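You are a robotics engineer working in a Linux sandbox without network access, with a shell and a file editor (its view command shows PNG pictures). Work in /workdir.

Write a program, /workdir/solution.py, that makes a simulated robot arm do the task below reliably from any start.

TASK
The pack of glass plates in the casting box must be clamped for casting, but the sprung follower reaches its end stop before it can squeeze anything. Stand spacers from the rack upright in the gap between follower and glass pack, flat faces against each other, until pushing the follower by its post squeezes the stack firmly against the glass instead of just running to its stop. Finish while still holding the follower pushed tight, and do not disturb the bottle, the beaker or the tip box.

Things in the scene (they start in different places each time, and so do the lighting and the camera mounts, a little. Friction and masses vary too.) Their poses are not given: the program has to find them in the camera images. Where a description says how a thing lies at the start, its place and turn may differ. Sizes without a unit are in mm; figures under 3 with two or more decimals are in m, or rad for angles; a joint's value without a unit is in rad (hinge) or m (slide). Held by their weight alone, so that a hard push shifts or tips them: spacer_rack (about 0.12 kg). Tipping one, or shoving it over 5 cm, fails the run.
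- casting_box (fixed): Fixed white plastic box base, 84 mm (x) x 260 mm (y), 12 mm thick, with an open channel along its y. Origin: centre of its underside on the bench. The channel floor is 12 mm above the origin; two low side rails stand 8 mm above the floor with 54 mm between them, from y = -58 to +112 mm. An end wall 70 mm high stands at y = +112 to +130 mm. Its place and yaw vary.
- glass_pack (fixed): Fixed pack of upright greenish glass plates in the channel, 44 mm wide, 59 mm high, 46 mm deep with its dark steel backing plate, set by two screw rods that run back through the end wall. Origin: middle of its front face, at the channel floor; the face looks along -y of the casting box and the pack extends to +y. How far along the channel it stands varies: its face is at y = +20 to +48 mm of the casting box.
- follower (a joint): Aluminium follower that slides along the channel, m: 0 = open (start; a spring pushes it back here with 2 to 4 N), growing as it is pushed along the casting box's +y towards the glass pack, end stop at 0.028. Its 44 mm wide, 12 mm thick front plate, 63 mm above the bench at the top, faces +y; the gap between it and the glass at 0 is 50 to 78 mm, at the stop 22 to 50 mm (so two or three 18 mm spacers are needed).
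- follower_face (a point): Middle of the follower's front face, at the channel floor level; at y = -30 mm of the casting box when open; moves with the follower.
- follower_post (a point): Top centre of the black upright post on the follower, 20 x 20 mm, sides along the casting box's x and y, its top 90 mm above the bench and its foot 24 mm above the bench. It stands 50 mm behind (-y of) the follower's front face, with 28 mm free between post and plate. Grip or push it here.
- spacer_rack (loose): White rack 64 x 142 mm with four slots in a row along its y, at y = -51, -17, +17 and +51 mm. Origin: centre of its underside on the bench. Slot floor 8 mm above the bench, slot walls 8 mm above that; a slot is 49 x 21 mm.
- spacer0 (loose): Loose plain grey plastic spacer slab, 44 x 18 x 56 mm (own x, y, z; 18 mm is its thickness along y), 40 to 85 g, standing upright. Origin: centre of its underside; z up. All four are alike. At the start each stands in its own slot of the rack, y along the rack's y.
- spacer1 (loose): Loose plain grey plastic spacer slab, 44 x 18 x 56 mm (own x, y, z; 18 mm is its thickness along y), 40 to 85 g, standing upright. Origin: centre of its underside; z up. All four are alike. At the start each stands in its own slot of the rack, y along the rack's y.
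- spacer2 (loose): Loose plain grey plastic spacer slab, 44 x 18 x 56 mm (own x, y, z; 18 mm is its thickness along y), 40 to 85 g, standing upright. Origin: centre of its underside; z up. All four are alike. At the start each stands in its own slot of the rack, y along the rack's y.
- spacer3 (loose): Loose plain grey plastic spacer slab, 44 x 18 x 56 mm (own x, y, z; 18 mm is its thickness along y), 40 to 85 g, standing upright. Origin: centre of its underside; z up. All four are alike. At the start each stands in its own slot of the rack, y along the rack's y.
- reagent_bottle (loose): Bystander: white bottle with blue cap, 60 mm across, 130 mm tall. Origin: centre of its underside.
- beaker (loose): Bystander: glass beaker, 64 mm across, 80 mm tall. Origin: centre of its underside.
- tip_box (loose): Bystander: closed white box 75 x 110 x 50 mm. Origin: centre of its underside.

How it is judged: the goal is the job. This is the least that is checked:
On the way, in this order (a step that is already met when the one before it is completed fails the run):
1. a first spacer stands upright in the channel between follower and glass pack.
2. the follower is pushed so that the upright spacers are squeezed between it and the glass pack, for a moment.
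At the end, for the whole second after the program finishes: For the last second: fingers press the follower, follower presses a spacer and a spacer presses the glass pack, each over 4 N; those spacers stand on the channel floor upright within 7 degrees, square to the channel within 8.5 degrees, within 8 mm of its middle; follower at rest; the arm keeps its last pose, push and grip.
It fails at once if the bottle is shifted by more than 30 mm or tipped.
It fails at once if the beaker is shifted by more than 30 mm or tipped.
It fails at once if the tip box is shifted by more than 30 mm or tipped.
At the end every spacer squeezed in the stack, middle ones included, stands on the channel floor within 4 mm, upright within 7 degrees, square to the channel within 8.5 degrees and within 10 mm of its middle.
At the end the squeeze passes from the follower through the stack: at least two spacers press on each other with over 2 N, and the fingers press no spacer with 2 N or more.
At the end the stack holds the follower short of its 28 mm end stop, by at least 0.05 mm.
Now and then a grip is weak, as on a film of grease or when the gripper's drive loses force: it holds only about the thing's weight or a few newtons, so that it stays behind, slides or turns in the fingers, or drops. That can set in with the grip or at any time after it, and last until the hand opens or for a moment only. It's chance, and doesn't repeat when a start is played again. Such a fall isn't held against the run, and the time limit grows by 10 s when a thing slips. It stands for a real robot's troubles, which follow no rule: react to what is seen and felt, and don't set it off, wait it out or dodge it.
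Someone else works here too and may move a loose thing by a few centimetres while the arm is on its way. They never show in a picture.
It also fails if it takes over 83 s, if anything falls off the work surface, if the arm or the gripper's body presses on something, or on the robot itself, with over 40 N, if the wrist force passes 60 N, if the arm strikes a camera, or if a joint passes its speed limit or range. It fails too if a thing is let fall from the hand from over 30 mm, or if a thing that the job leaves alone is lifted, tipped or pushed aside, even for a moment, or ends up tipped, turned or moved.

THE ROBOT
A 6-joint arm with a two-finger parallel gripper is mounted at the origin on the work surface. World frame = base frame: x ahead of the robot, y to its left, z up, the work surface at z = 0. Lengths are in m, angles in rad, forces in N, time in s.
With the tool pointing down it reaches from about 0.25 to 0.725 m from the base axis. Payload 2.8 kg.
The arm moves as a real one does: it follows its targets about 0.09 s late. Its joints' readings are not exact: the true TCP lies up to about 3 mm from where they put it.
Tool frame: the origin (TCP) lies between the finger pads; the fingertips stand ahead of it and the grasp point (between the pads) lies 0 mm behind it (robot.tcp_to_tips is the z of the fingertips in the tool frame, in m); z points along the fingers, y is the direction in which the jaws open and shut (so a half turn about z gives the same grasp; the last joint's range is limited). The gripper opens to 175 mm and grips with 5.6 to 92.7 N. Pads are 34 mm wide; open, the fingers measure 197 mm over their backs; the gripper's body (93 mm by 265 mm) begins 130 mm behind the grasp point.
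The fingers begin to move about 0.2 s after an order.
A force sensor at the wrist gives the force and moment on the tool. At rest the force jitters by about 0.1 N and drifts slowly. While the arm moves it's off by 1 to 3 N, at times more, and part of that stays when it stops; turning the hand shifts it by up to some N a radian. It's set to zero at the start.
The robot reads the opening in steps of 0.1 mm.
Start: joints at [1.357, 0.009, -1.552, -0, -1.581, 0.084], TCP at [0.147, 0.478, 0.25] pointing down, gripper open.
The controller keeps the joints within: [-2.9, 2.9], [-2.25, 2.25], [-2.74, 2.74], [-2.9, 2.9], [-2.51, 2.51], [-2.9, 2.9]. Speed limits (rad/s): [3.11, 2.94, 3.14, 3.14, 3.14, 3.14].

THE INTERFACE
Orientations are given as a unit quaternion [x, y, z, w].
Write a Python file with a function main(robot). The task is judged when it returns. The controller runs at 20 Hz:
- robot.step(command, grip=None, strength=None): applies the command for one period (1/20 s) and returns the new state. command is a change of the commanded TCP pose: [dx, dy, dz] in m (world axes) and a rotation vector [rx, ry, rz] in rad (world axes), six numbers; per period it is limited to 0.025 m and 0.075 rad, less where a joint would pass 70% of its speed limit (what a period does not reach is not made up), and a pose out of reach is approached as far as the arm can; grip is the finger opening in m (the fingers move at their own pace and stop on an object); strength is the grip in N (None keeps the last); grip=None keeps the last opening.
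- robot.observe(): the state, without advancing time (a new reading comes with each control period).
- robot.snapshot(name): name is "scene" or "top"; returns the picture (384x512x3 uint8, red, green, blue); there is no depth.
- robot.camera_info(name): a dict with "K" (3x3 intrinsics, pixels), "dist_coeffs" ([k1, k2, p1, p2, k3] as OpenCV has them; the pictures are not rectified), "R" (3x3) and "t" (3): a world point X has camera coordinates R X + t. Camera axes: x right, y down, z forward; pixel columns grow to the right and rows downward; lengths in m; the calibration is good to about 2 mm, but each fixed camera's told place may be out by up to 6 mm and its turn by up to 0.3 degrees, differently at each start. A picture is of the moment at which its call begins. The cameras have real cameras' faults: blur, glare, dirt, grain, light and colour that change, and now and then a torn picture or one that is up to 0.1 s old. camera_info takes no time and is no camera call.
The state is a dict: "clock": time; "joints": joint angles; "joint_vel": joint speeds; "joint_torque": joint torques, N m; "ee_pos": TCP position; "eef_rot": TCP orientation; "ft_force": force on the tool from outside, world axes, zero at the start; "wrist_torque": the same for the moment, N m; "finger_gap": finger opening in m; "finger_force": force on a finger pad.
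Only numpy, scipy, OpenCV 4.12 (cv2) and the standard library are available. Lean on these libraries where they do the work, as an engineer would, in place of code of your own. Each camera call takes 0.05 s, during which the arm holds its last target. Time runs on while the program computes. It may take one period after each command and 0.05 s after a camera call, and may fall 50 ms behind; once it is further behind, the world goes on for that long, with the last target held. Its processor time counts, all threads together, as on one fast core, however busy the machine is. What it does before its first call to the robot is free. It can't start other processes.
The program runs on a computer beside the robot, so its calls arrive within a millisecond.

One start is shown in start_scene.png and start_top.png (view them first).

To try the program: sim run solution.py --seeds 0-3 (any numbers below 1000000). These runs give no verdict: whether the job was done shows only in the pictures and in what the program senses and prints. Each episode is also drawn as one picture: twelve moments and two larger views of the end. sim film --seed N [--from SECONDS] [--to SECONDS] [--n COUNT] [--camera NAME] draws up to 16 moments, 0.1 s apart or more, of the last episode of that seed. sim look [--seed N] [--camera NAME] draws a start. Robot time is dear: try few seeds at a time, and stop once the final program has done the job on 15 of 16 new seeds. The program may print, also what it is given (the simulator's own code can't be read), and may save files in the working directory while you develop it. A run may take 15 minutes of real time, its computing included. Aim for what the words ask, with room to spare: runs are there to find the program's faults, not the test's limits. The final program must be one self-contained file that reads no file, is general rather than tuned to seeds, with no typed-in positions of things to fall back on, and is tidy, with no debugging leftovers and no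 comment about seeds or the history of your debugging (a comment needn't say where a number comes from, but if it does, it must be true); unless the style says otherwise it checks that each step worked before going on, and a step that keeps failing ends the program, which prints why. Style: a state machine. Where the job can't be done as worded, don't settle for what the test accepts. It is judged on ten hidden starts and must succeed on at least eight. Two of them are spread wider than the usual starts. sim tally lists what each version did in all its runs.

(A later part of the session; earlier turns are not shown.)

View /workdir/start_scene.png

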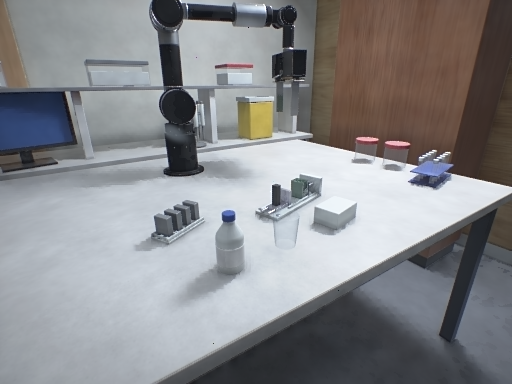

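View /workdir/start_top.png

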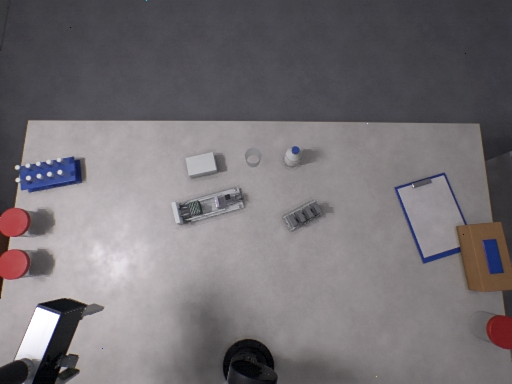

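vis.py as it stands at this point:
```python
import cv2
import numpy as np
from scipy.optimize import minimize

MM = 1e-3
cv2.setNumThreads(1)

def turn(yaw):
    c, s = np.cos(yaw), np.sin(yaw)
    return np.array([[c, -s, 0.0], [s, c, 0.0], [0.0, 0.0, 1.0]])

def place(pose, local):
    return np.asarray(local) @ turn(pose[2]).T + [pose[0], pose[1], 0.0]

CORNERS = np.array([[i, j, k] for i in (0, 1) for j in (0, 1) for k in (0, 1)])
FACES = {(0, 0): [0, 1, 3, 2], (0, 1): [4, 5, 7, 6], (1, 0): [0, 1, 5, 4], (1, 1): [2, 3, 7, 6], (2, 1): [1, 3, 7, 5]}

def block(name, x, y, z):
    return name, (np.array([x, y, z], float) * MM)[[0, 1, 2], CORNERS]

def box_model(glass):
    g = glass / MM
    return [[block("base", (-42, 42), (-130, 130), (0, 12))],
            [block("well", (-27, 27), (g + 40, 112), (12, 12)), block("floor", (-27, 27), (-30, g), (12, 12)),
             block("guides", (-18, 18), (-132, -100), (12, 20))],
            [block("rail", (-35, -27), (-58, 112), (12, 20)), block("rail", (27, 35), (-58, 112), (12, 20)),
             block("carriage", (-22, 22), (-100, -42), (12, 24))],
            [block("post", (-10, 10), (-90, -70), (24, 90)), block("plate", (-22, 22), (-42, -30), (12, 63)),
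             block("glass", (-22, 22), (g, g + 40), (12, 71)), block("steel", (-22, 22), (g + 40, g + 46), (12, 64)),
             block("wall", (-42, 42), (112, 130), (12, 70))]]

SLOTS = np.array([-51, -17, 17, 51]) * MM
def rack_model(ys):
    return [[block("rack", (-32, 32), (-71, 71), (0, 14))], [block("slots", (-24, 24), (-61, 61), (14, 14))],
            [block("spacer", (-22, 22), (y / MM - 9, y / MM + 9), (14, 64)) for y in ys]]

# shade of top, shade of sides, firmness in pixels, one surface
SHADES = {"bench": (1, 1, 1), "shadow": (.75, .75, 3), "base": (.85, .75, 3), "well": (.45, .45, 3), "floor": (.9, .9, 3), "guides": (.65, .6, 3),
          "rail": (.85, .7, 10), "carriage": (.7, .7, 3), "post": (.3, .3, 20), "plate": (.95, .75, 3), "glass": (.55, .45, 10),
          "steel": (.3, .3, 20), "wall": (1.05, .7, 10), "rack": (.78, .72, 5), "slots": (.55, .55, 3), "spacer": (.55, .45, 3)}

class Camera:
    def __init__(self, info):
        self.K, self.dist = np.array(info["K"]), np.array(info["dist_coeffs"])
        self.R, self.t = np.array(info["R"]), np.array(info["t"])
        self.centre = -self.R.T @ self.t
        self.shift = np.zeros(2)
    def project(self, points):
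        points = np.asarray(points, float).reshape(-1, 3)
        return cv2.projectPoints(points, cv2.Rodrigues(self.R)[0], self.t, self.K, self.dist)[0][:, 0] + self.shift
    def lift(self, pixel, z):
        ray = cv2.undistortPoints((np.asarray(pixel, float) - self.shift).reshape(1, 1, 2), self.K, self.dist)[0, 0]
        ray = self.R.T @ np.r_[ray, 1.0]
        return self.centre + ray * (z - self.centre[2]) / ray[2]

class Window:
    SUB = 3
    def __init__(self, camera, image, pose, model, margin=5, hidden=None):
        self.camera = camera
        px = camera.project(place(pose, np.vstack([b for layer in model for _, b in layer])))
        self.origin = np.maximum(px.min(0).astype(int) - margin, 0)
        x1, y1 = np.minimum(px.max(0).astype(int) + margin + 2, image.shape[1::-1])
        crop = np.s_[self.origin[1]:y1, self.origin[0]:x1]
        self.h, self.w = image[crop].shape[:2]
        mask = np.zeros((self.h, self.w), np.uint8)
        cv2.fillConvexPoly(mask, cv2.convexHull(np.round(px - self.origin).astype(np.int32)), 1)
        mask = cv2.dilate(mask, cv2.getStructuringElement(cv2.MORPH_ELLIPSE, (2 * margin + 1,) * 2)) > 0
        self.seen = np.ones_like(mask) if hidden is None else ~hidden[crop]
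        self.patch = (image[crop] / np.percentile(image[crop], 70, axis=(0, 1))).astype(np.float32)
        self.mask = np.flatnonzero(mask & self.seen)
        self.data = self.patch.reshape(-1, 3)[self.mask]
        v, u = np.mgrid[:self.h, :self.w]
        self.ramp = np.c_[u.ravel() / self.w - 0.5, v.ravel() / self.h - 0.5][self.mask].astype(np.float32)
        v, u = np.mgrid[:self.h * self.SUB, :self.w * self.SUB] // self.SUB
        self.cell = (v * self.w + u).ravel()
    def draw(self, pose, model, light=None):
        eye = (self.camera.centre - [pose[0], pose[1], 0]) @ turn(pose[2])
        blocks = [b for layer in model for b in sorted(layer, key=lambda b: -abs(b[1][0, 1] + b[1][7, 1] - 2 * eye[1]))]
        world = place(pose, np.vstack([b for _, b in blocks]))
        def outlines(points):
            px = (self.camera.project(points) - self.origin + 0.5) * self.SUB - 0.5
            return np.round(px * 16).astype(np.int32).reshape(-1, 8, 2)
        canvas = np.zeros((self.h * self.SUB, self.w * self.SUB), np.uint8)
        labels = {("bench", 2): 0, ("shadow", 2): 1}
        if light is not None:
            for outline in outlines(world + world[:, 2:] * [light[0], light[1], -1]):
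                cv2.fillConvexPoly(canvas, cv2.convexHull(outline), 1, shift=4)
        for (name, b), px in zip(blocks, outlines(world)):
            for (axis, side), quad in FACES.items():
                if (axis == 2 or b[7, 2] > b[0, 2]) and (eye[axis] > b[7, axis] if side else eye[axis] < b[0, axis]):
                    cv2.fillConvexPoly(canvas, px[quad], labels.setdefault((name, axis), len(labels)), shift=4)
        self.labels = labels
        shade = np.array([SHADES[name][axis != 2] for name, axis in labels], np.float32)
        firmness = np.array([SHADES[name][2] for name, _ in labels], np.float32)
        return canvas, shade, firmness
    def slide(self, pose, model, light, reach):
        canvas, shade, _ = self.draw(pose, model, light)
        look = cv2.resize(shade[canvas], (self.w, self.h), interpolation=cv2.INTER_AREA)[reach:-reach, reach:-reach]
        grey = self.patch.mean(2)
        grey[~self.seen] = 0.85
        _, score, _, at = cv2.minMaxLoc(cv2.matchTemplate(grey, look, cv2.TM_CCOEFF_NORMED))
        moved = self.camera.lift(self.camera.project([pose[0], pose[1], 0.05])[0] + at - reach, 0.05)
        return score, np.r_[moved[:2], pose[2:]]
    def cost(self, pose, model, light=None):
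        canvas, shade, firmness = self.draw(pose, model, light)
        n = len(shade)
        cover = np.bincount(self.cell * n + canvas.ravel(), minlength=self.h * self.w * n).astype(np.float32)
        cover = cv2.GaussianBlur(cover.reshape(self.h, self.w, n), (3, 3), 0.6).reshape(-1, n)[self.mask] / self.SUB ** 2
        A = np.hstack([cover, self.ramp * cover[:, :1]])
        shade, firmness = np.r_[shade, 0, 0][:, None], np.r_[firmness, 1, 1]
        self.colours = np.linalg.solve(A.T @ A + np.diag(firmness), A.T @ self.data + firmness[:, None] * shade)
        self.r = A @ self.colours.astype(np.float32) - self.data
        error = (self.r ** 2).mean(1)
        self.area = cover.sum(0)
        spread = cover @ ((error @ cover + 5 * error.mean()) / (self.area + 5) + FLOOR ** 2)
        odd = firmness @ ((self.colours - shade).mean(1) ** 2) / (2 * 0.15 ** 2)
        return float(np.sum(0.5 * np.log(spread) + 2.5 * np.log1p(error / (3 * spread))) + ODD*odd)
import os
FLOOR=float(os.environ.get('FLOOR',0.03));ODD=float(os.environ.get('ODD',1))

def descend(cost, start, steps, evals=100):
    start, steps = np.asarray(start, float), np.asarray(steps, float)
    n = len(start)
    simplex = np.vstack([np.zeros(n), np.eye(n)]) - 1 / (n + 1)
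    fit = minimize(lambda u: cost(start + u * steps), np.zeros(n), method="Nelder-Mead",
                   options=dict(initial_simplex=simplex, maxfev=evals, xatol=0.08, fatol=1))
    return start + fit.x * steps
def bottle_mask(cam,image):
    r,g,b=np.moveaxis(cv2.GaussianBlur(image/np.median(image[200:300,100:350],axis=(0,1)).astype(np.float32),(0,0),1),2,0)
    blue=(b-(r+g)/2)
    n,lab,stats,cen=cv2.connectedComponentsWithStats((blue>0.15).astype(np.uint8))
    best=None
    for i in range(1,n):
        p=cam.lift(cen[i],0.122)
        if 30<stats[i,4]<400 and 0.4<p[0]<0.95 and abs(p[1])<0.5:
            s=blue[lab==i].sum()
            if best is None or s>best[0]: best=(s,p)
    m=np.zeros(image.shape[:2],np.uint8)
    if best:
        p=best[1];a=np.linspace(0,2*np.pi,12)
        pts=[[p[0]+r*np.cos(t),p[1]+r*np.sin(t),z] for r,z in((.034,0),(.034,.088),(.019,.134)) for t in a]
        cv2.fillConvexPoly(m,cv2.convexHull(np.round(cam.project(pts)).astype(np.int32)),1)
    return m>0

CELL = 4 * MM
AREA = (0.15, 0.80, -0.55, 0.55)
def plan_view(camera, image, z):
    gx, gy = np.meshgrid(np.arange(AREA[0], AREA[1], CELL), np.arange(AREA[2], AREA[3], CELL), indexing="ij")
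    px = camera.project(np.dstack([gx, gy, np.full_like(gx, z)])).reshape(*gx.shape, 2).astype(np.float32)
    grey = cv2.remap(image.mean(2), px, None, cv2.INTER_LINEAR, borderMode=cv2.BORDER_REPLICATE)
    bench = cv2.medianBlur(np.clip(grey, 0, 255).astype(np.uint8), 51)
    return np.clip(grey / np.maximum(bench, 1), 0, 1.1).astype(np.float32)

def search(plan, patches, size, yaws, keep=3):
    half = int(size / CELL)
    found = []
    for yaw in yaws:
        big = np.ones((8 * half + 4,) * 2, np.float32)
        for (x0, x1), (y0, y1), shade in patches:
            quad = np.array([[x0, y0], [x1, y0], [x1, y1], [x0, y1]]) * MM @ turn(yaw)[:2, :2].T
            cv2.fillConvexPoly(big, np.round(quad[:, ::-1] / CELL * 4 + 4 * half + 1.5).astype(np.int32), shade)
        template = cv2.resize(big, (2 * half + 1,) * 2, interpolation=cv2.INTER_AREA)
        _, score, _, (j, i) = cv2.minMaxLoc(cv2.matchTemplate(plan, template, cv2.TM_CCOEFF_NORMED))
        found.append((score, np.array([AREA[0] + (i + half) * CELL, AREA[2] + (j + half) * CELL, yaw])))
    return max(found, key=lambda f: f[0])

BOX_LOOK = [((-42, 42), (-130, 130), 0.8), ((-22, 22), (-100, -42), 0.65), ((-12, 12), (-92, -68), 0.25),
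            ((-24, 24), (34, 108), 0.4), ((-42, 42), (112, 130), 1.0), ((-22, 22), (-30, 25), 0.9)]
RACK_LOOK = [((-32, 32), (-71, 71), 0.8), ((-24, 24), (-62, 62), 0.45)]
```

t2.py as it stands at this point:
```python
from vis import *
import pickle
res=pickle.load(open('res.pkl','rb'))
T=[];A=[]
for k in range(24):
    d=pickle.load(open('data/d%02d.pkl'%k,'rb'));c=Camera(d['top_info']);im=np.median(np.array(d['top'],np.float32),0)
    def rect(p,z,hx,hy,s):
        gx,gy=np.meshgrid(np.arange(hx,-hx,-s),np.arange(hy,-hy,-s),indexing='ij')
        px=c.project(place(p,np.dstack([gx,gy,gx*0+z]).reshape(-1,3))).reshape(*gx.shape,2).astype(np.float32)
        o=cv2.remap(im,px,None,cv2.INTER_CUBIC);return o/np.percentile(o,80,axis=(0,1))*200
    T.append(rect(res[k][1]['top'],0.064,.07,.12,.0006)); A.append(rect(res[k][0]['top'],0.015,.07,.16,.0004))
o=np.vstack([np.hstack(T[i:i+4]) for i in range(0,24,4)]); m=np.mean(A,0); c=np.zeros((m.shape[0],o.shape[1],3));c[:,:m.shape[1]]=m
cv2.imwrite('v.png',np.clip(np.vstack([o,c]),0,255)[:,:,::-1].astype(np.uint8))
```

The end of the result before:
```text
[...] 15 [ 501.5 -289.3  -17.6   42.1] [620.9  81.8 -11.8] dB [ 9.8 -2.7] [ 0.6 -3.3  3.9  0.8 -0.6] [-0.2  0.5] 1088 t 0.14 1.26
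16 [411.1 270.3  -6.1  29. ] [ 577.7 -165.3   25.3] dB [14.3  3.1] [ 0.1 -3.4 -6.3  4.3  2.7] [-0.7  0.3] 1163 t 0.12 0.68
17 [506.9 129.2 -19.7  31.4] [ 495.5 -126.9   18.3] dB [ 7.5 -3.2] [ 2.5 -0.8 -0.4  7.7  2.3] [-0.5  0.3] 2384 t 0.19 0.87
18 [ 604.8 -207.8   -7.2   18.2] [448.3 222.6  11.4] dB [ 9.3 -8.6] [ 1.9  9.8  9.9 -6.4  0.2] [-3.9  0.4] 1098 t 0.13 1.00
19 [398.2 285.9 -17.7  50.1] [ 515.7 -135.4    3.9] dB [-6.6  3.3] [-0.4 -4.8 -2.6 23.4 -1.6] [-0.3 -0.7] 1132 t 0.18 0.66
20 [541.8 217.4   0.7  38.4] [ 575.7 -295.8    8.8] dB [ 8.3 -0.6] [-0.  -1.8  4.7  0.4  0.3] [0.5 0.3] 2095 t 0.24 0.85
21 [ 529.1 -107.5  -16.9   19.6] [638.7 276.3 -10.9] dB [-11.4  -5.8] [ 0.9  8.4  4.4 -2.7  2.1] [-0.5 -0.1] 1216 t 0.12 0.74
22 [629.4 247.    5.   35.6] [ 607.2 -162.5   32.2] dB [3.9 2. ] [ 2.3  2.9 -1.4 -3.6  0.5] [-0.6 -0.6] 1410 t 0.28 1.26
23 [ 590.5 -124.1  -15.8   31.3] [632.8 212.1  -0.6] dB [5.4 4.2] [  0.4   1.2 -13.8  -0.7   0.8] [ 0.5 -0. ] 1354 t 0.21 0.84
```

```bash
cd /workdir; python3 - <<'E'
import re
s=open('vis.py').read()
a=s.index('SHADES = {');b=s.index('class Camera')
s=s[:a]+'''SHADES = {"bench": (1, 1, 1), "shadow": (.72, .72, 20), "base": (.85, .65, 10), "well": (.5, .5, 5), "floor": (.9, .9, 10), "guides": (.65, .6, 5),
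          "rail": (.8, .65, 10), "carriage": (.7, .6, 3), "post": (.33, .35, 25), "plate": (.92, .62, 4), "glass": (.53, .45, 20),
          "steel": (.32, .33, 25), "wall": (1.06, .68, 15), "rack": (.76, .68, 10), "slots": (.52, .52, 4), "spacer": (.6, .48, 8)}

'''+s[b:]
s+='''
def shifted(pose, x, y, yaw=0.0):
    return np.r_[place(pose, [x, y, 0])[:2], pose[2] + yaw]

class Eyes:
    def __init__(self, cams, images):
        self.cams, self.images = cams, images
        self.hidden = {"top": None, "scene": bottle_mask(cams["scene"], images["scene"])}
    def window(self, name, pose, model, margin=5):
        return Window(self.cams[name], self.images[name], pose, model, margin, self.hidden[name])
    def rough(self):
        plan = plan_view(self.cams["top"], self.images["top"], 0.045)
        _, box = search(plan, BOX_LOOK, 0.14, np.radians(np.arange(-180, 180, 6)))
        _, rack = search(plan, RACK_LOOK, 0.09, np.radians(np.arange(-90, 90, 6)))
        things = [(box, box_model(0.034)), (rack, rack_model(SLOTS))]
        views = [(self.window("top", p, m, 20), p, m) for p, m in things]
        lights = [l * np.array([np.cos(a), np.sin(a)]) for a in np.arange(16) * np.pi / 8 for l in (0.55, 0.85)]
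        self.light = max(lights, key=lambda l: sum(w.slide(p, m, l, 4)[0] for w, p, m in views))
        return box, rack
    def fit_box(self, rough):
        wide = {n: self.window(n, rough, box_model(0.034), 12) for n in self.cams}
        def trial(yaw, glass):
            return {n: w.slide(rough + [0, 0, yaw], box_model(glass), self.light, 8) for n, w in wide.items()}, glass
        found, glass = max((trial(a, g) for a in np.radians([-6, -3, 0, 3, 6]) for g in np.arange(20, 49, 7) * MM),
                           key=lambda t: sum(score for score, _ in t[0].values()))
        w = {n: self.window(n, found[n][1], box_model(glass)) for n in self.cams}
        def cost(p):
            model = box_model(p[5])
            return w["top"].cost(p[[0, 1, 4]], model, self.light) + w["scene"].cost(p[[2, 3, 4]], model, self.light)
        p = descend(cost, np.r_[found["top"][1][:2], found["scene"][1], glass], [.003, .003, .005, .003, .025, .004], 140)
        self.seen_box = {"top": p[[0, 1, 4]], "scene": p[[2, 3, 4]]}
        return p
    def register(self, box, glass):
        for n, cam in self.cams.items():
            model = box_model(glass)
            w = self.window(n, self.seen_box[n], model)
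            seen = descend(lambda p: w.cost(np.r_[p, box[2]], model, self.light), self.seen_box[n][:2], [.003, .003], 30)
            cam.shift = cam.shift + (cam.project(np.r_[seen, 0.05]) - cam.project(np.r_[box[:2], 0.05]))[0]
    def fit_rack(self, rough, slots):
        model = rack_model(slots)
        w = {n: self.window(n, rough, model, 8) for n in self.cams}
        both = lambda p: sum(v.cost(p, model, self.light) for v in w.values())
        pose = min((shifted(rough, x, y) for x in np.arange(-12, 13, 6) * MM for y in np.arange(-20, 21, 4) * MM), key=both)
        pose = min((pose + [0, 0, a] for a in np.radians(np.arange(-9, 10, 3))), key=both)
        w = {n: self.window(n, pose, model) for n in self.cams}
        def cost(p):
            return (w["top"].cost(p[:3], model, self.light) + w["scene"].cost(p[:3] + np.r_[p[3:], 0], model, self.light)
                    + 8 * ((p[3] / .005) ** 2 + (p[4] / .003) ** 2))
        return descend(cost, np.r_[pose, 0, 0], [.003, .003, .04, .004, .003], 140)
'''
open('vis.py','w').write(s)
E
cat > t5.py <<'E'
from vis import *
import pickle,time,sys
from multiprocessing import Pool
np.set_printoptions(precision=1,suppress=True,linewidth=200)
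def one(k):
    d=pickle.load(open('data/d%02d.pkl'%k,'rb'))
    cams={n:Camera(d[n+'_info']) for n in('top','scene')}
    im={n:np.median(np.array(d[n][:3],np.float32),0) for n in cams}
    t=time.process_time()
    E=Eyes(cams,im);b,r=E.rough();p=E.fit_box(b);t1=time.process_time()
    box=p[[0,1,4]];E.register(box,p[5]);q=E.fit_rack(r,SLOTS)
    v=q[:2]-cams['scene'].centre[:2];v/=np.linalg.norm(v)
    m=np.r_[q[3:]@v,q[3:]@[-v[1],v[0]]]*1e3
    print(k,box*[1e3,1e3,57.3],'%.1f'%(p[5]*1e3),(p[2:4]-p[:2])*1e3,q[:3]*[1e3,1e3,57.3],m,E.light,(r-q[:3])*[1e3,1e3,57.3],'%.2f %.2f'%(t1-t,time.process_time()-t1))
    return ({'top':np.r_[box,p[5]],'scene':p[2:]},{'top':q[:3]}),m
out=Pool(4).map(one,range(24));pickle.dump([o[0] for o in out],open('res.pkl','wb'));M=np.array([o[1] for o in out]);print(M.mean(0),M.std(0))
E
OMP_NUM_THREADS=1 python3 t5.py | sort -n; python3 t2.py
```

View /workdir/v.png

```text
0 [ 465.1 -197.9  -15.8] 35.4 [-2.4  0.1] [616.4 207.  -10.8] [2.8 4.1] [-0.3 -0.8] [-6.4 -9.  -1.2] 1.22 0.64
[0.1 0.5] [6.  2.8]
1 [541.5 280.1   2.4] 27.2 [ 6.9 -0.7] [ 522.3 -134.6   -9.8] [-1.   0.1] [-0.6 -0.6] [-16.3  -7.4  -2.2] 1.05 0.51
4 [504.6 214.5 -11.8] 29.5 [3.8 3.6] [ 565.7 -118.5   -0.3] [4.3 0.4] [-0.8 -0.3] [-15.7   0.5   0.3] 1.37 0.67
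5 [ 476.7 -259.8  -16.1] 46.4 [-2.5 -0.5] [451.1 179.5 -19.5] [ 7.1 -2. ] [0.8 0. ] [6.9 2.5 1.5] 1.39 0.49
6 [479.5 190.8  -9.5] 39.9 [-1.9 -3.9] [ 490.9 -222.9  -11.2] [ 0.1 -0.3] [-0.  -0.8] [-4.9 -3.1 -0.8] 1.50 0.80
7 [ 588.2 -219.3   -4.7] 23.0 [2.4 0.6] [469.2 288.5  22.6] [3.8 4.8] [ 0.8 -0.3] [  0.8 -10.5   1.4] 1.16 0.47
8 [ 456.7 -185.9   11.3] 28.9 [18.8 -0.5] [526.  187.5  10.1] [-3.6  0.3] [0.6 0.6] [ 12.    6.5 -10.1] 1.06 0.47
9 [572.5 240.6  11. ] 34.4 [-15.7   3.8] [ 627.2 -246.    -0.7] [-0.8 -0.6] [ 0.3 -0.8] [-1.2 -8.   0.7] 0.98 0.58
10 [ 532.5 -236.3  -19. ] 29.7 [-1.1 -0. ] [448.1 209.2   7.5] [-1.3  4.5] [0.5 0.2] [ 1.9  0.8 -1.5] 1.13 0.63
11 [ 549.9 -191.7  -13.9] 42.6 [5.  3.3] [487.9  91.2   5.7] [7.4 3.5] [ 0.4 -0.4] [ 2.1 -9.2  0.3] 1.25 0.55
12 [511.6 197.  -12.7] 21.7 [ 18.1 -13.4] [ 547.6 -144.4   -2.7] [-3.4  1.9] [0.  0.8] [-5.6 10.4  2.7] 1.02 0.55
13 [541.6 280.   -9.8] 29.4 [-2.8 -9.1] [ 555.4 -264.5  -22.4] [ 2.7 -3.8] [-0.  -0.8] [-1.4 -1.5 -1.6] 1.04 0.60
16 [410.8 271.2  -6.5] 26.5 [14.7  2.2] [ 574.7 -169.    28.4] [-6.4  0.6] [0.  0.8] [-4.7 15.  -4.4] 1.05 0.48
17 [504.5 130.6 -17.2] 30.2 [10.3 -4.8] [ 485.8 -129.1   18.7] [-6.   3.7] [0.5 0.2] [ 8.2 -0.9 -0.7] 1.04 0.52
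18 [ 600.4 -207.5   -5.7] 27.7 [13.9 -8.9] [448.  223.4  11.9] [14.7 -3.7] [ 0.2 -0.5] [  2.  -13.4   0.1] 1.24 0.52
19 [398.1 286.7 -17.7] 49.4 [-8.2 -1. ] [ 515.8 -152.9    3.2] [1.9 3.6] [0.  0.8] [-1.8 18.9  2.8] 1.01 0.52
20 [545.4 215.8  -0.2] 39.5 [ 5.8 -3. ] [ 577.9 -295.5    9.1] [ 3.5 -0.3] [-0.6  0.6] [-3.9  9.5  2.9] 1.07 0.48
21 [ 528.1 -108.5  -16.3] 26.0 [-10.6  -4.6] [637.3 276.4 -10.6] [ 2.8 -1.6] [-0.5 -0.2] [-11.3  -6.4  -1.4] 1.28 0.52
```

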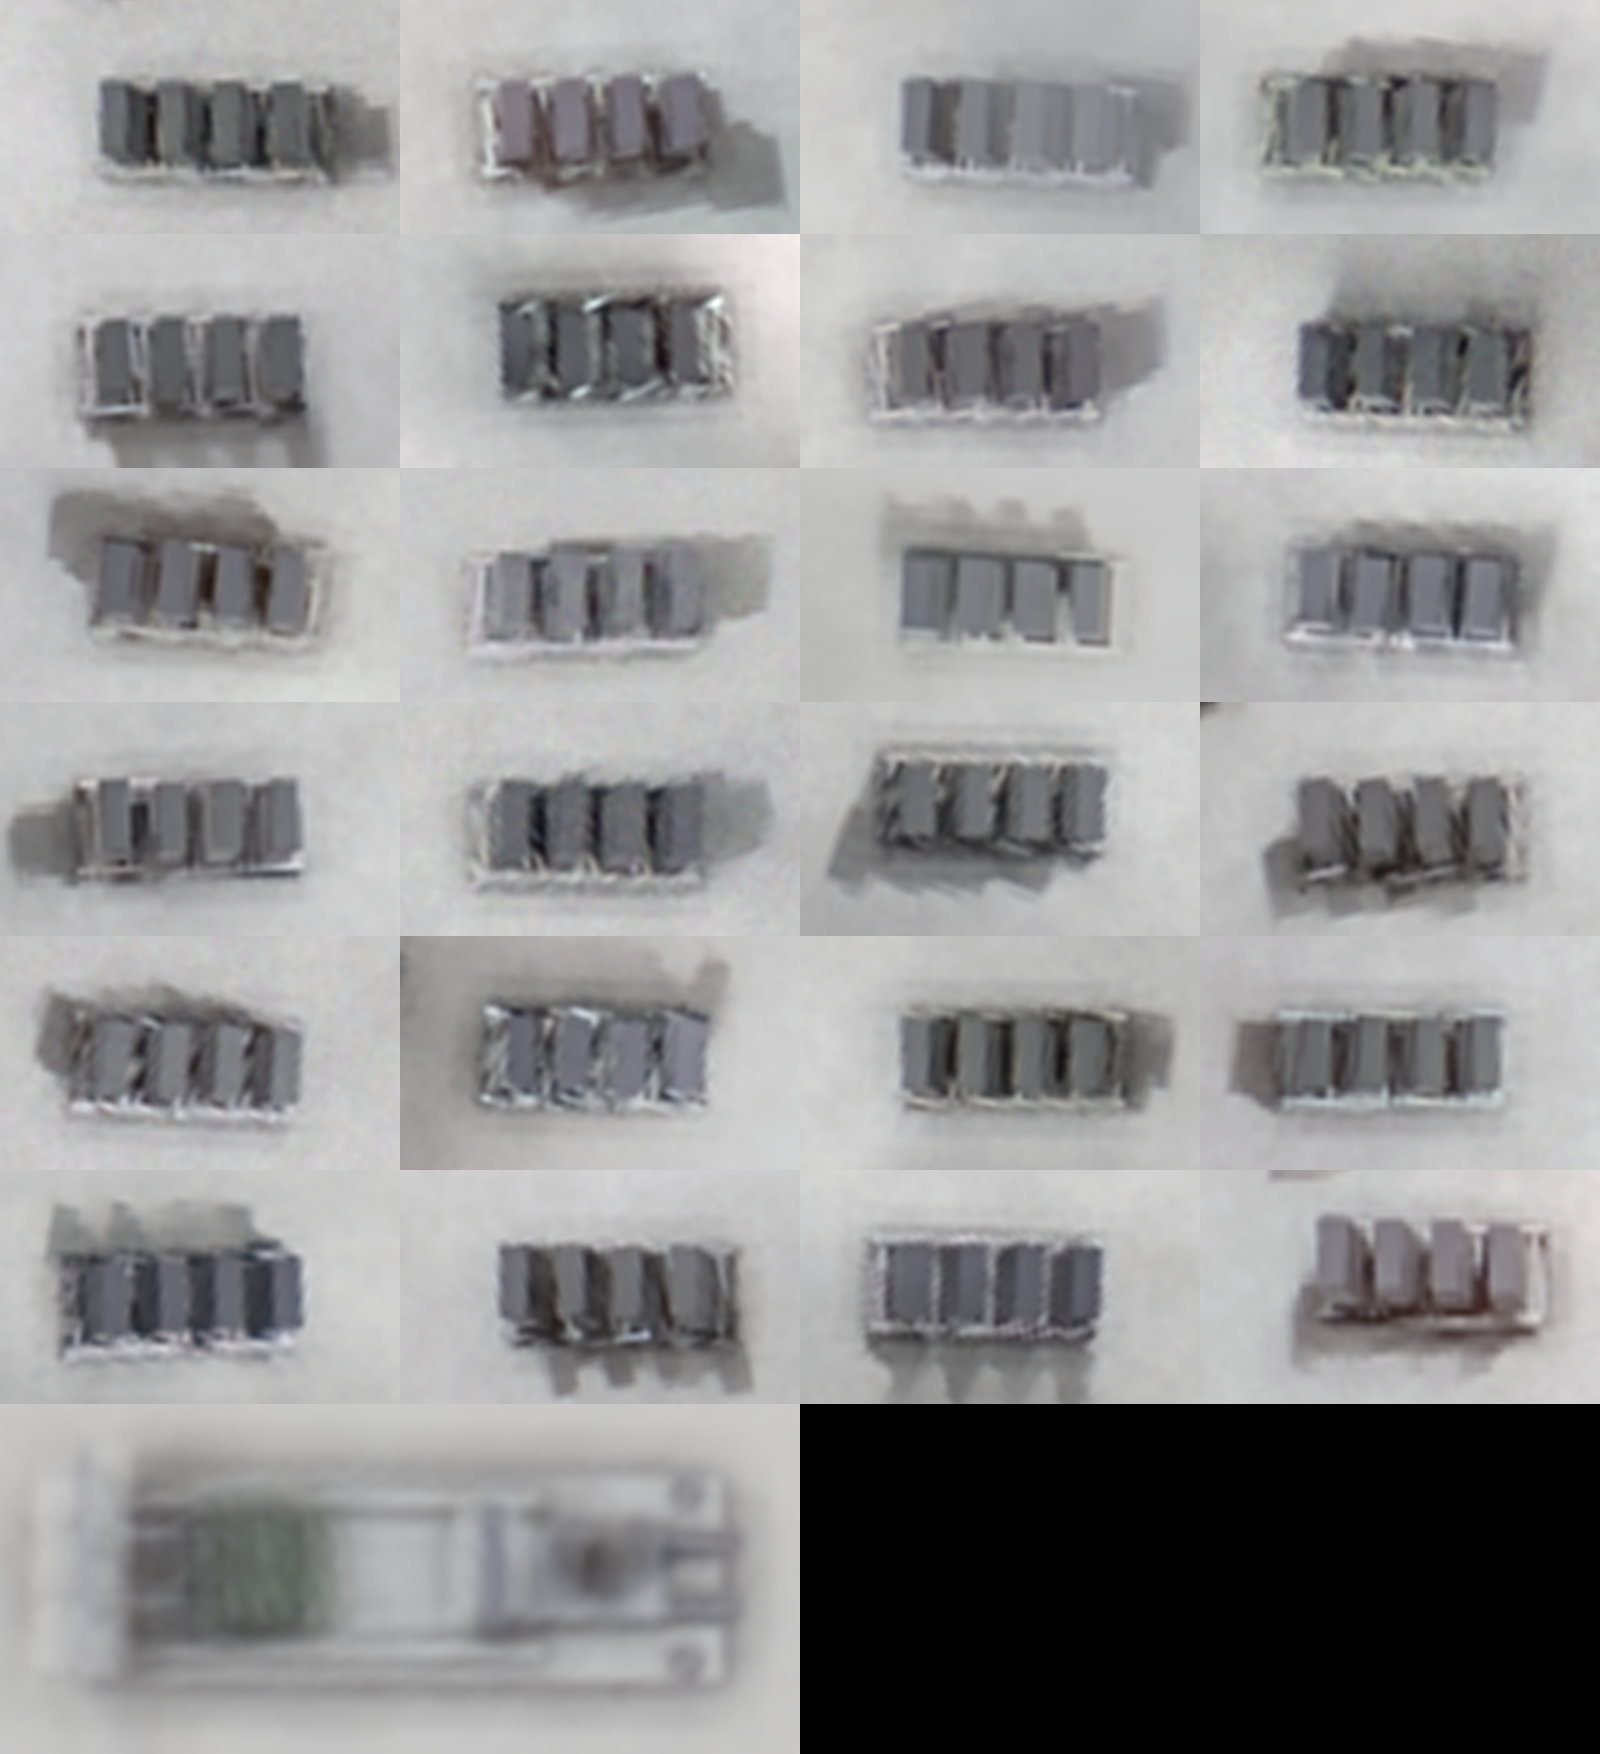

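```bash
cd /workdir; python3 - <<'E'
s=open('vis.py').read()
a=s.index('        for (name, b), px in zip(blocks, outlines(world)):');b=s.index('        self.labels')
s=s[:a]+'''        first_tall = len(blocks) - len(model[-1])
        for i, ((name, b), px) in enumerate(zip(blocks, outlines(world))):
            if i == first_tall and light is not None:
                tall = world[8 * i:]
                cast = np.zeros_like(canvas)
                for outline in outlines(tall + (tall[:, 2:] - 0.014) * [light[0], light[1], -1]):
                    cv2.fillConvexPoly(cast, cv2.convexHull(outline), 1, shift=4)
                for key, label in list(labels.items())[2:]:
                    if key[0] in ("rack", "slots", "base", "floor", "rail"):
                        canvas[(cast > 0) & (canvas == label)] = labels.setdefault(("dim" if key[0] in ("rack","slots") else "dimbox", 2), len(labels))
            for (axis, side), quad in FACES.items():
                if (axis == 2 or b[7, 2] > b[0, 2]) and (eye[axis] > b[7, axis] if side else eye[axis] < b[0, axis]):
                    cv2.fillConvexPoly(canvas, px[quad], labels.setdefault((name, axis), len(labels)), shift=4)
'''+s[b:]
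s=s.replace('SHADES = {','SHADES = {"dim":(.45,.45,8),"dimbox":(.68,.68,8),')
open('vis.py','w').write(s)
s=open('t5.py').read().replace("time()-t1))","time()-t1),flush=True)");open('t5.py','w').write(s)
s=open('t2.py').read().replace("o=cv2.remap(im,px,None,cv2.INTER_CUBIC);return o/np.percentile(o,80,axis=(0,1))*200","""o=cv2.remap(im,px,None,cv2.INTER_CUBIC);o=o/np.percentile(o,80,axis=(0,1))*200
        if z>.05:
            for y in SLOTS: cv2.rectangle(o,(int((hy-y-.009)/s),int((hx-.022)/s)),(int((hy-y+.009)/s),int((hx+.022)/s)),(255,0,0),1)
        return o""");open('t2.py','w').write(s)
E
FLOOR=0.02 OMP_NUM_THREADS=1 python3 t5.py | sort -n; python3 t2.py
```

View /workdir/v.png

```text
0 [ 465.7 -198.   -16. ] 35.6 [-2.8  0. ] [616.1 206.4 -11.1] [1.7 2.6] [-0.3 -0.8] [-6.1 -8.4 -0.9] 1.46 0.74
[ 0.3 -0.1] [5.  2.3]
1 [541.3 280.3   3. ] 31.2 [ 8.5 -3.3] [ 524.2 -135.    -9.4] [ 1.1 -0.8] [-0.6 -0.6] [-18.2  -7.   -2.6] 1.24 0.66
2 [ 565.8 -304.1  -19.4] 43.4 [-13.2  -2.4] [530.5 311.4   7.8] [ 3.6 -2.3] [ 0.3 -0.8] [-0.5  2.6 -1.8] 1.76 0.76
3 [499.  204.6  18.1] 39.2 [ 11.2 -14.8] [ 537.6 -220.4    7.3] [-11.1   4.1] [ 0.6 -0.6] [ 4.4  2.4 -1.3] 1.55 0.92
4 [503.8 214.8 -12. ] 30.8 [4.4 3.5] [ 564.1 -118.1    0.5] [3.1 0.3] [-0.8 -0.3] [-14.1   0.1  -0.5] 1.58 0.71
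5 [ 476.9 -259.9  -16. ] 46.6 [-3.5 -0.5] [450.6 179.8 -19.2] [ 5.1 -1.9] [0.8 0. ] [7.4 2.2 1.2] 1.52 0.71
6 [475.4 191.6  -8.8] 41.9 [ 0.9 -4.1] [ 482.2 -221.5  -12. ] [-1.5 -0.5] [ 0.3 -0.8] [ 3.8 -4.5 -0. ] 1.30 0.72
7 [ 587.3 -219.1   -4.3] 23.8 [2.8 0.3] [465.7 288.3  22.5] [2.5 2. ] [ 0.8 -0.3] [  4.3 -10.3   1.5] 1.44 0.64
8 [ 456.2 -186.8   11.8] 29.7 [18.3  0.3] [526.  186.3   9. ] [-4.3 -0.6] [0.6 0.6] [12.   7.7 -9. ] 1.32 0.72
9 [572.7 240.8  10.8] 36.5 [-16.8   2.7] [ 626.  -245.8   -1. ] [-2.8 -1.6] [ 0.3 -0.8] [-0.  -8.2  1. ] 1.33 0.72
10 [ 528.1 -234.4  -19.2] 29.9 [ 2.9 -2. ] [440.8 210.2   8. ] [-1.5  0.3] [0.5 0.2] [ 9.2 -0.2 -2. ] 1.59 0.82
11 [ 548.  -191.5  -13.1] 45.1 [5.6 3. ] [482.4  91.3   3.9] [5.8 0. ] [ 0.6 -0.6] [ 7.6 -9.3  2.1] 1.47 0.85
12 [511.7 197.5 -12.9] 21.4 [ 18.5 -14.2] [ 547.2 -143.2   -1.9] [-4.7  3.3] [0.  0.8] [-5.2  9.2  1.9] 1.29 0.63
13 [541.7 280.2  -9.6] 27.7 [-2.5 -5.2] [ 554.2 -264.3  -22.9] [ 0.8 -2.3] [-0.  -0.8] [-0.2 -1.7 -1.1] 1.12 0.69
14 [479.4 239.5  15.3] 41.6 [-0.8 -2.5] [ 472.9 -121.    22. ] [-2.9  0.4] [-0.8  0.3] [-14.9   7.    2. ] 1.61 0.74
15 [ 503.2 -290.8  -17.7] 42.0 [ 7.4 -4.2] [622.2  82.  -12.1] [ 3.5 -0.8] [-0.4  0.4] [-12.2   4.    0.1] 1.43 0.62
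16 [411.1 270.9  -6.4] 27.5 [14.3  2.7] [ 571.1 -171.9   29. ] [-9.5 -3.5] [0.  0.8] [-1.1 17.9 -5. ] 1.27 0.80
17 [503.4 131.6 -17.2] 30.7 [10.1 -5.1] [ 487.4 -131.1   18.3] [-3.5  1.9] [0.6 0. ] [ 6.6  1.1 -0.3] 1.21 0.68
18 [ 598.6 -206.8   -5.1] 28.3 [14.2 -9.2] [446.2 222.7  11.6] [13.3 -5.6] [ 0.3 -0.8] [  3.8 -12.7   0.4] 1.46 0.59
19 [397.8 286.8 -17.9] 49.3 [-8.4 -1. ] [ 515.1 -152.7    2.9] [1.6 3.9] [0.  0.8] [-1.1 18.7  3.1] 1.21 0.74
20 [541.1 216.    0.3] 41.0 [ 6.9 -1.7] [ 575.9 -296.4    9.4] [ 3.7 -0.5] [0.6 0.6] [-1.9 10.4  2.6] 1.31 0.71
21 [ 529.1 -108.   -16.3] 26.8 [-11.   -5.2] [638.7 277.6 -10.7] [ 2.8 -1. ] [-0.5 -0.2] [-12.7  -7.6  -1.3] 1.40 0.84
22 [627.7 247.3   6.5] 36.9 [5.9 2.5] [ 607.5 -161.4   32.4] [-0.1 -1.6] [-0.6 -0.6] [-9.5 -4.6  3.6] 1.27 0.68
23 [ 591.1 -126.6  -15.3] 32.8 [5.4 6.5] [646.9 199.7  -0.8] [1.2 2.2] [-0.4  0.4] [-20.9   6.3   0.8] 2.10 1.18
```

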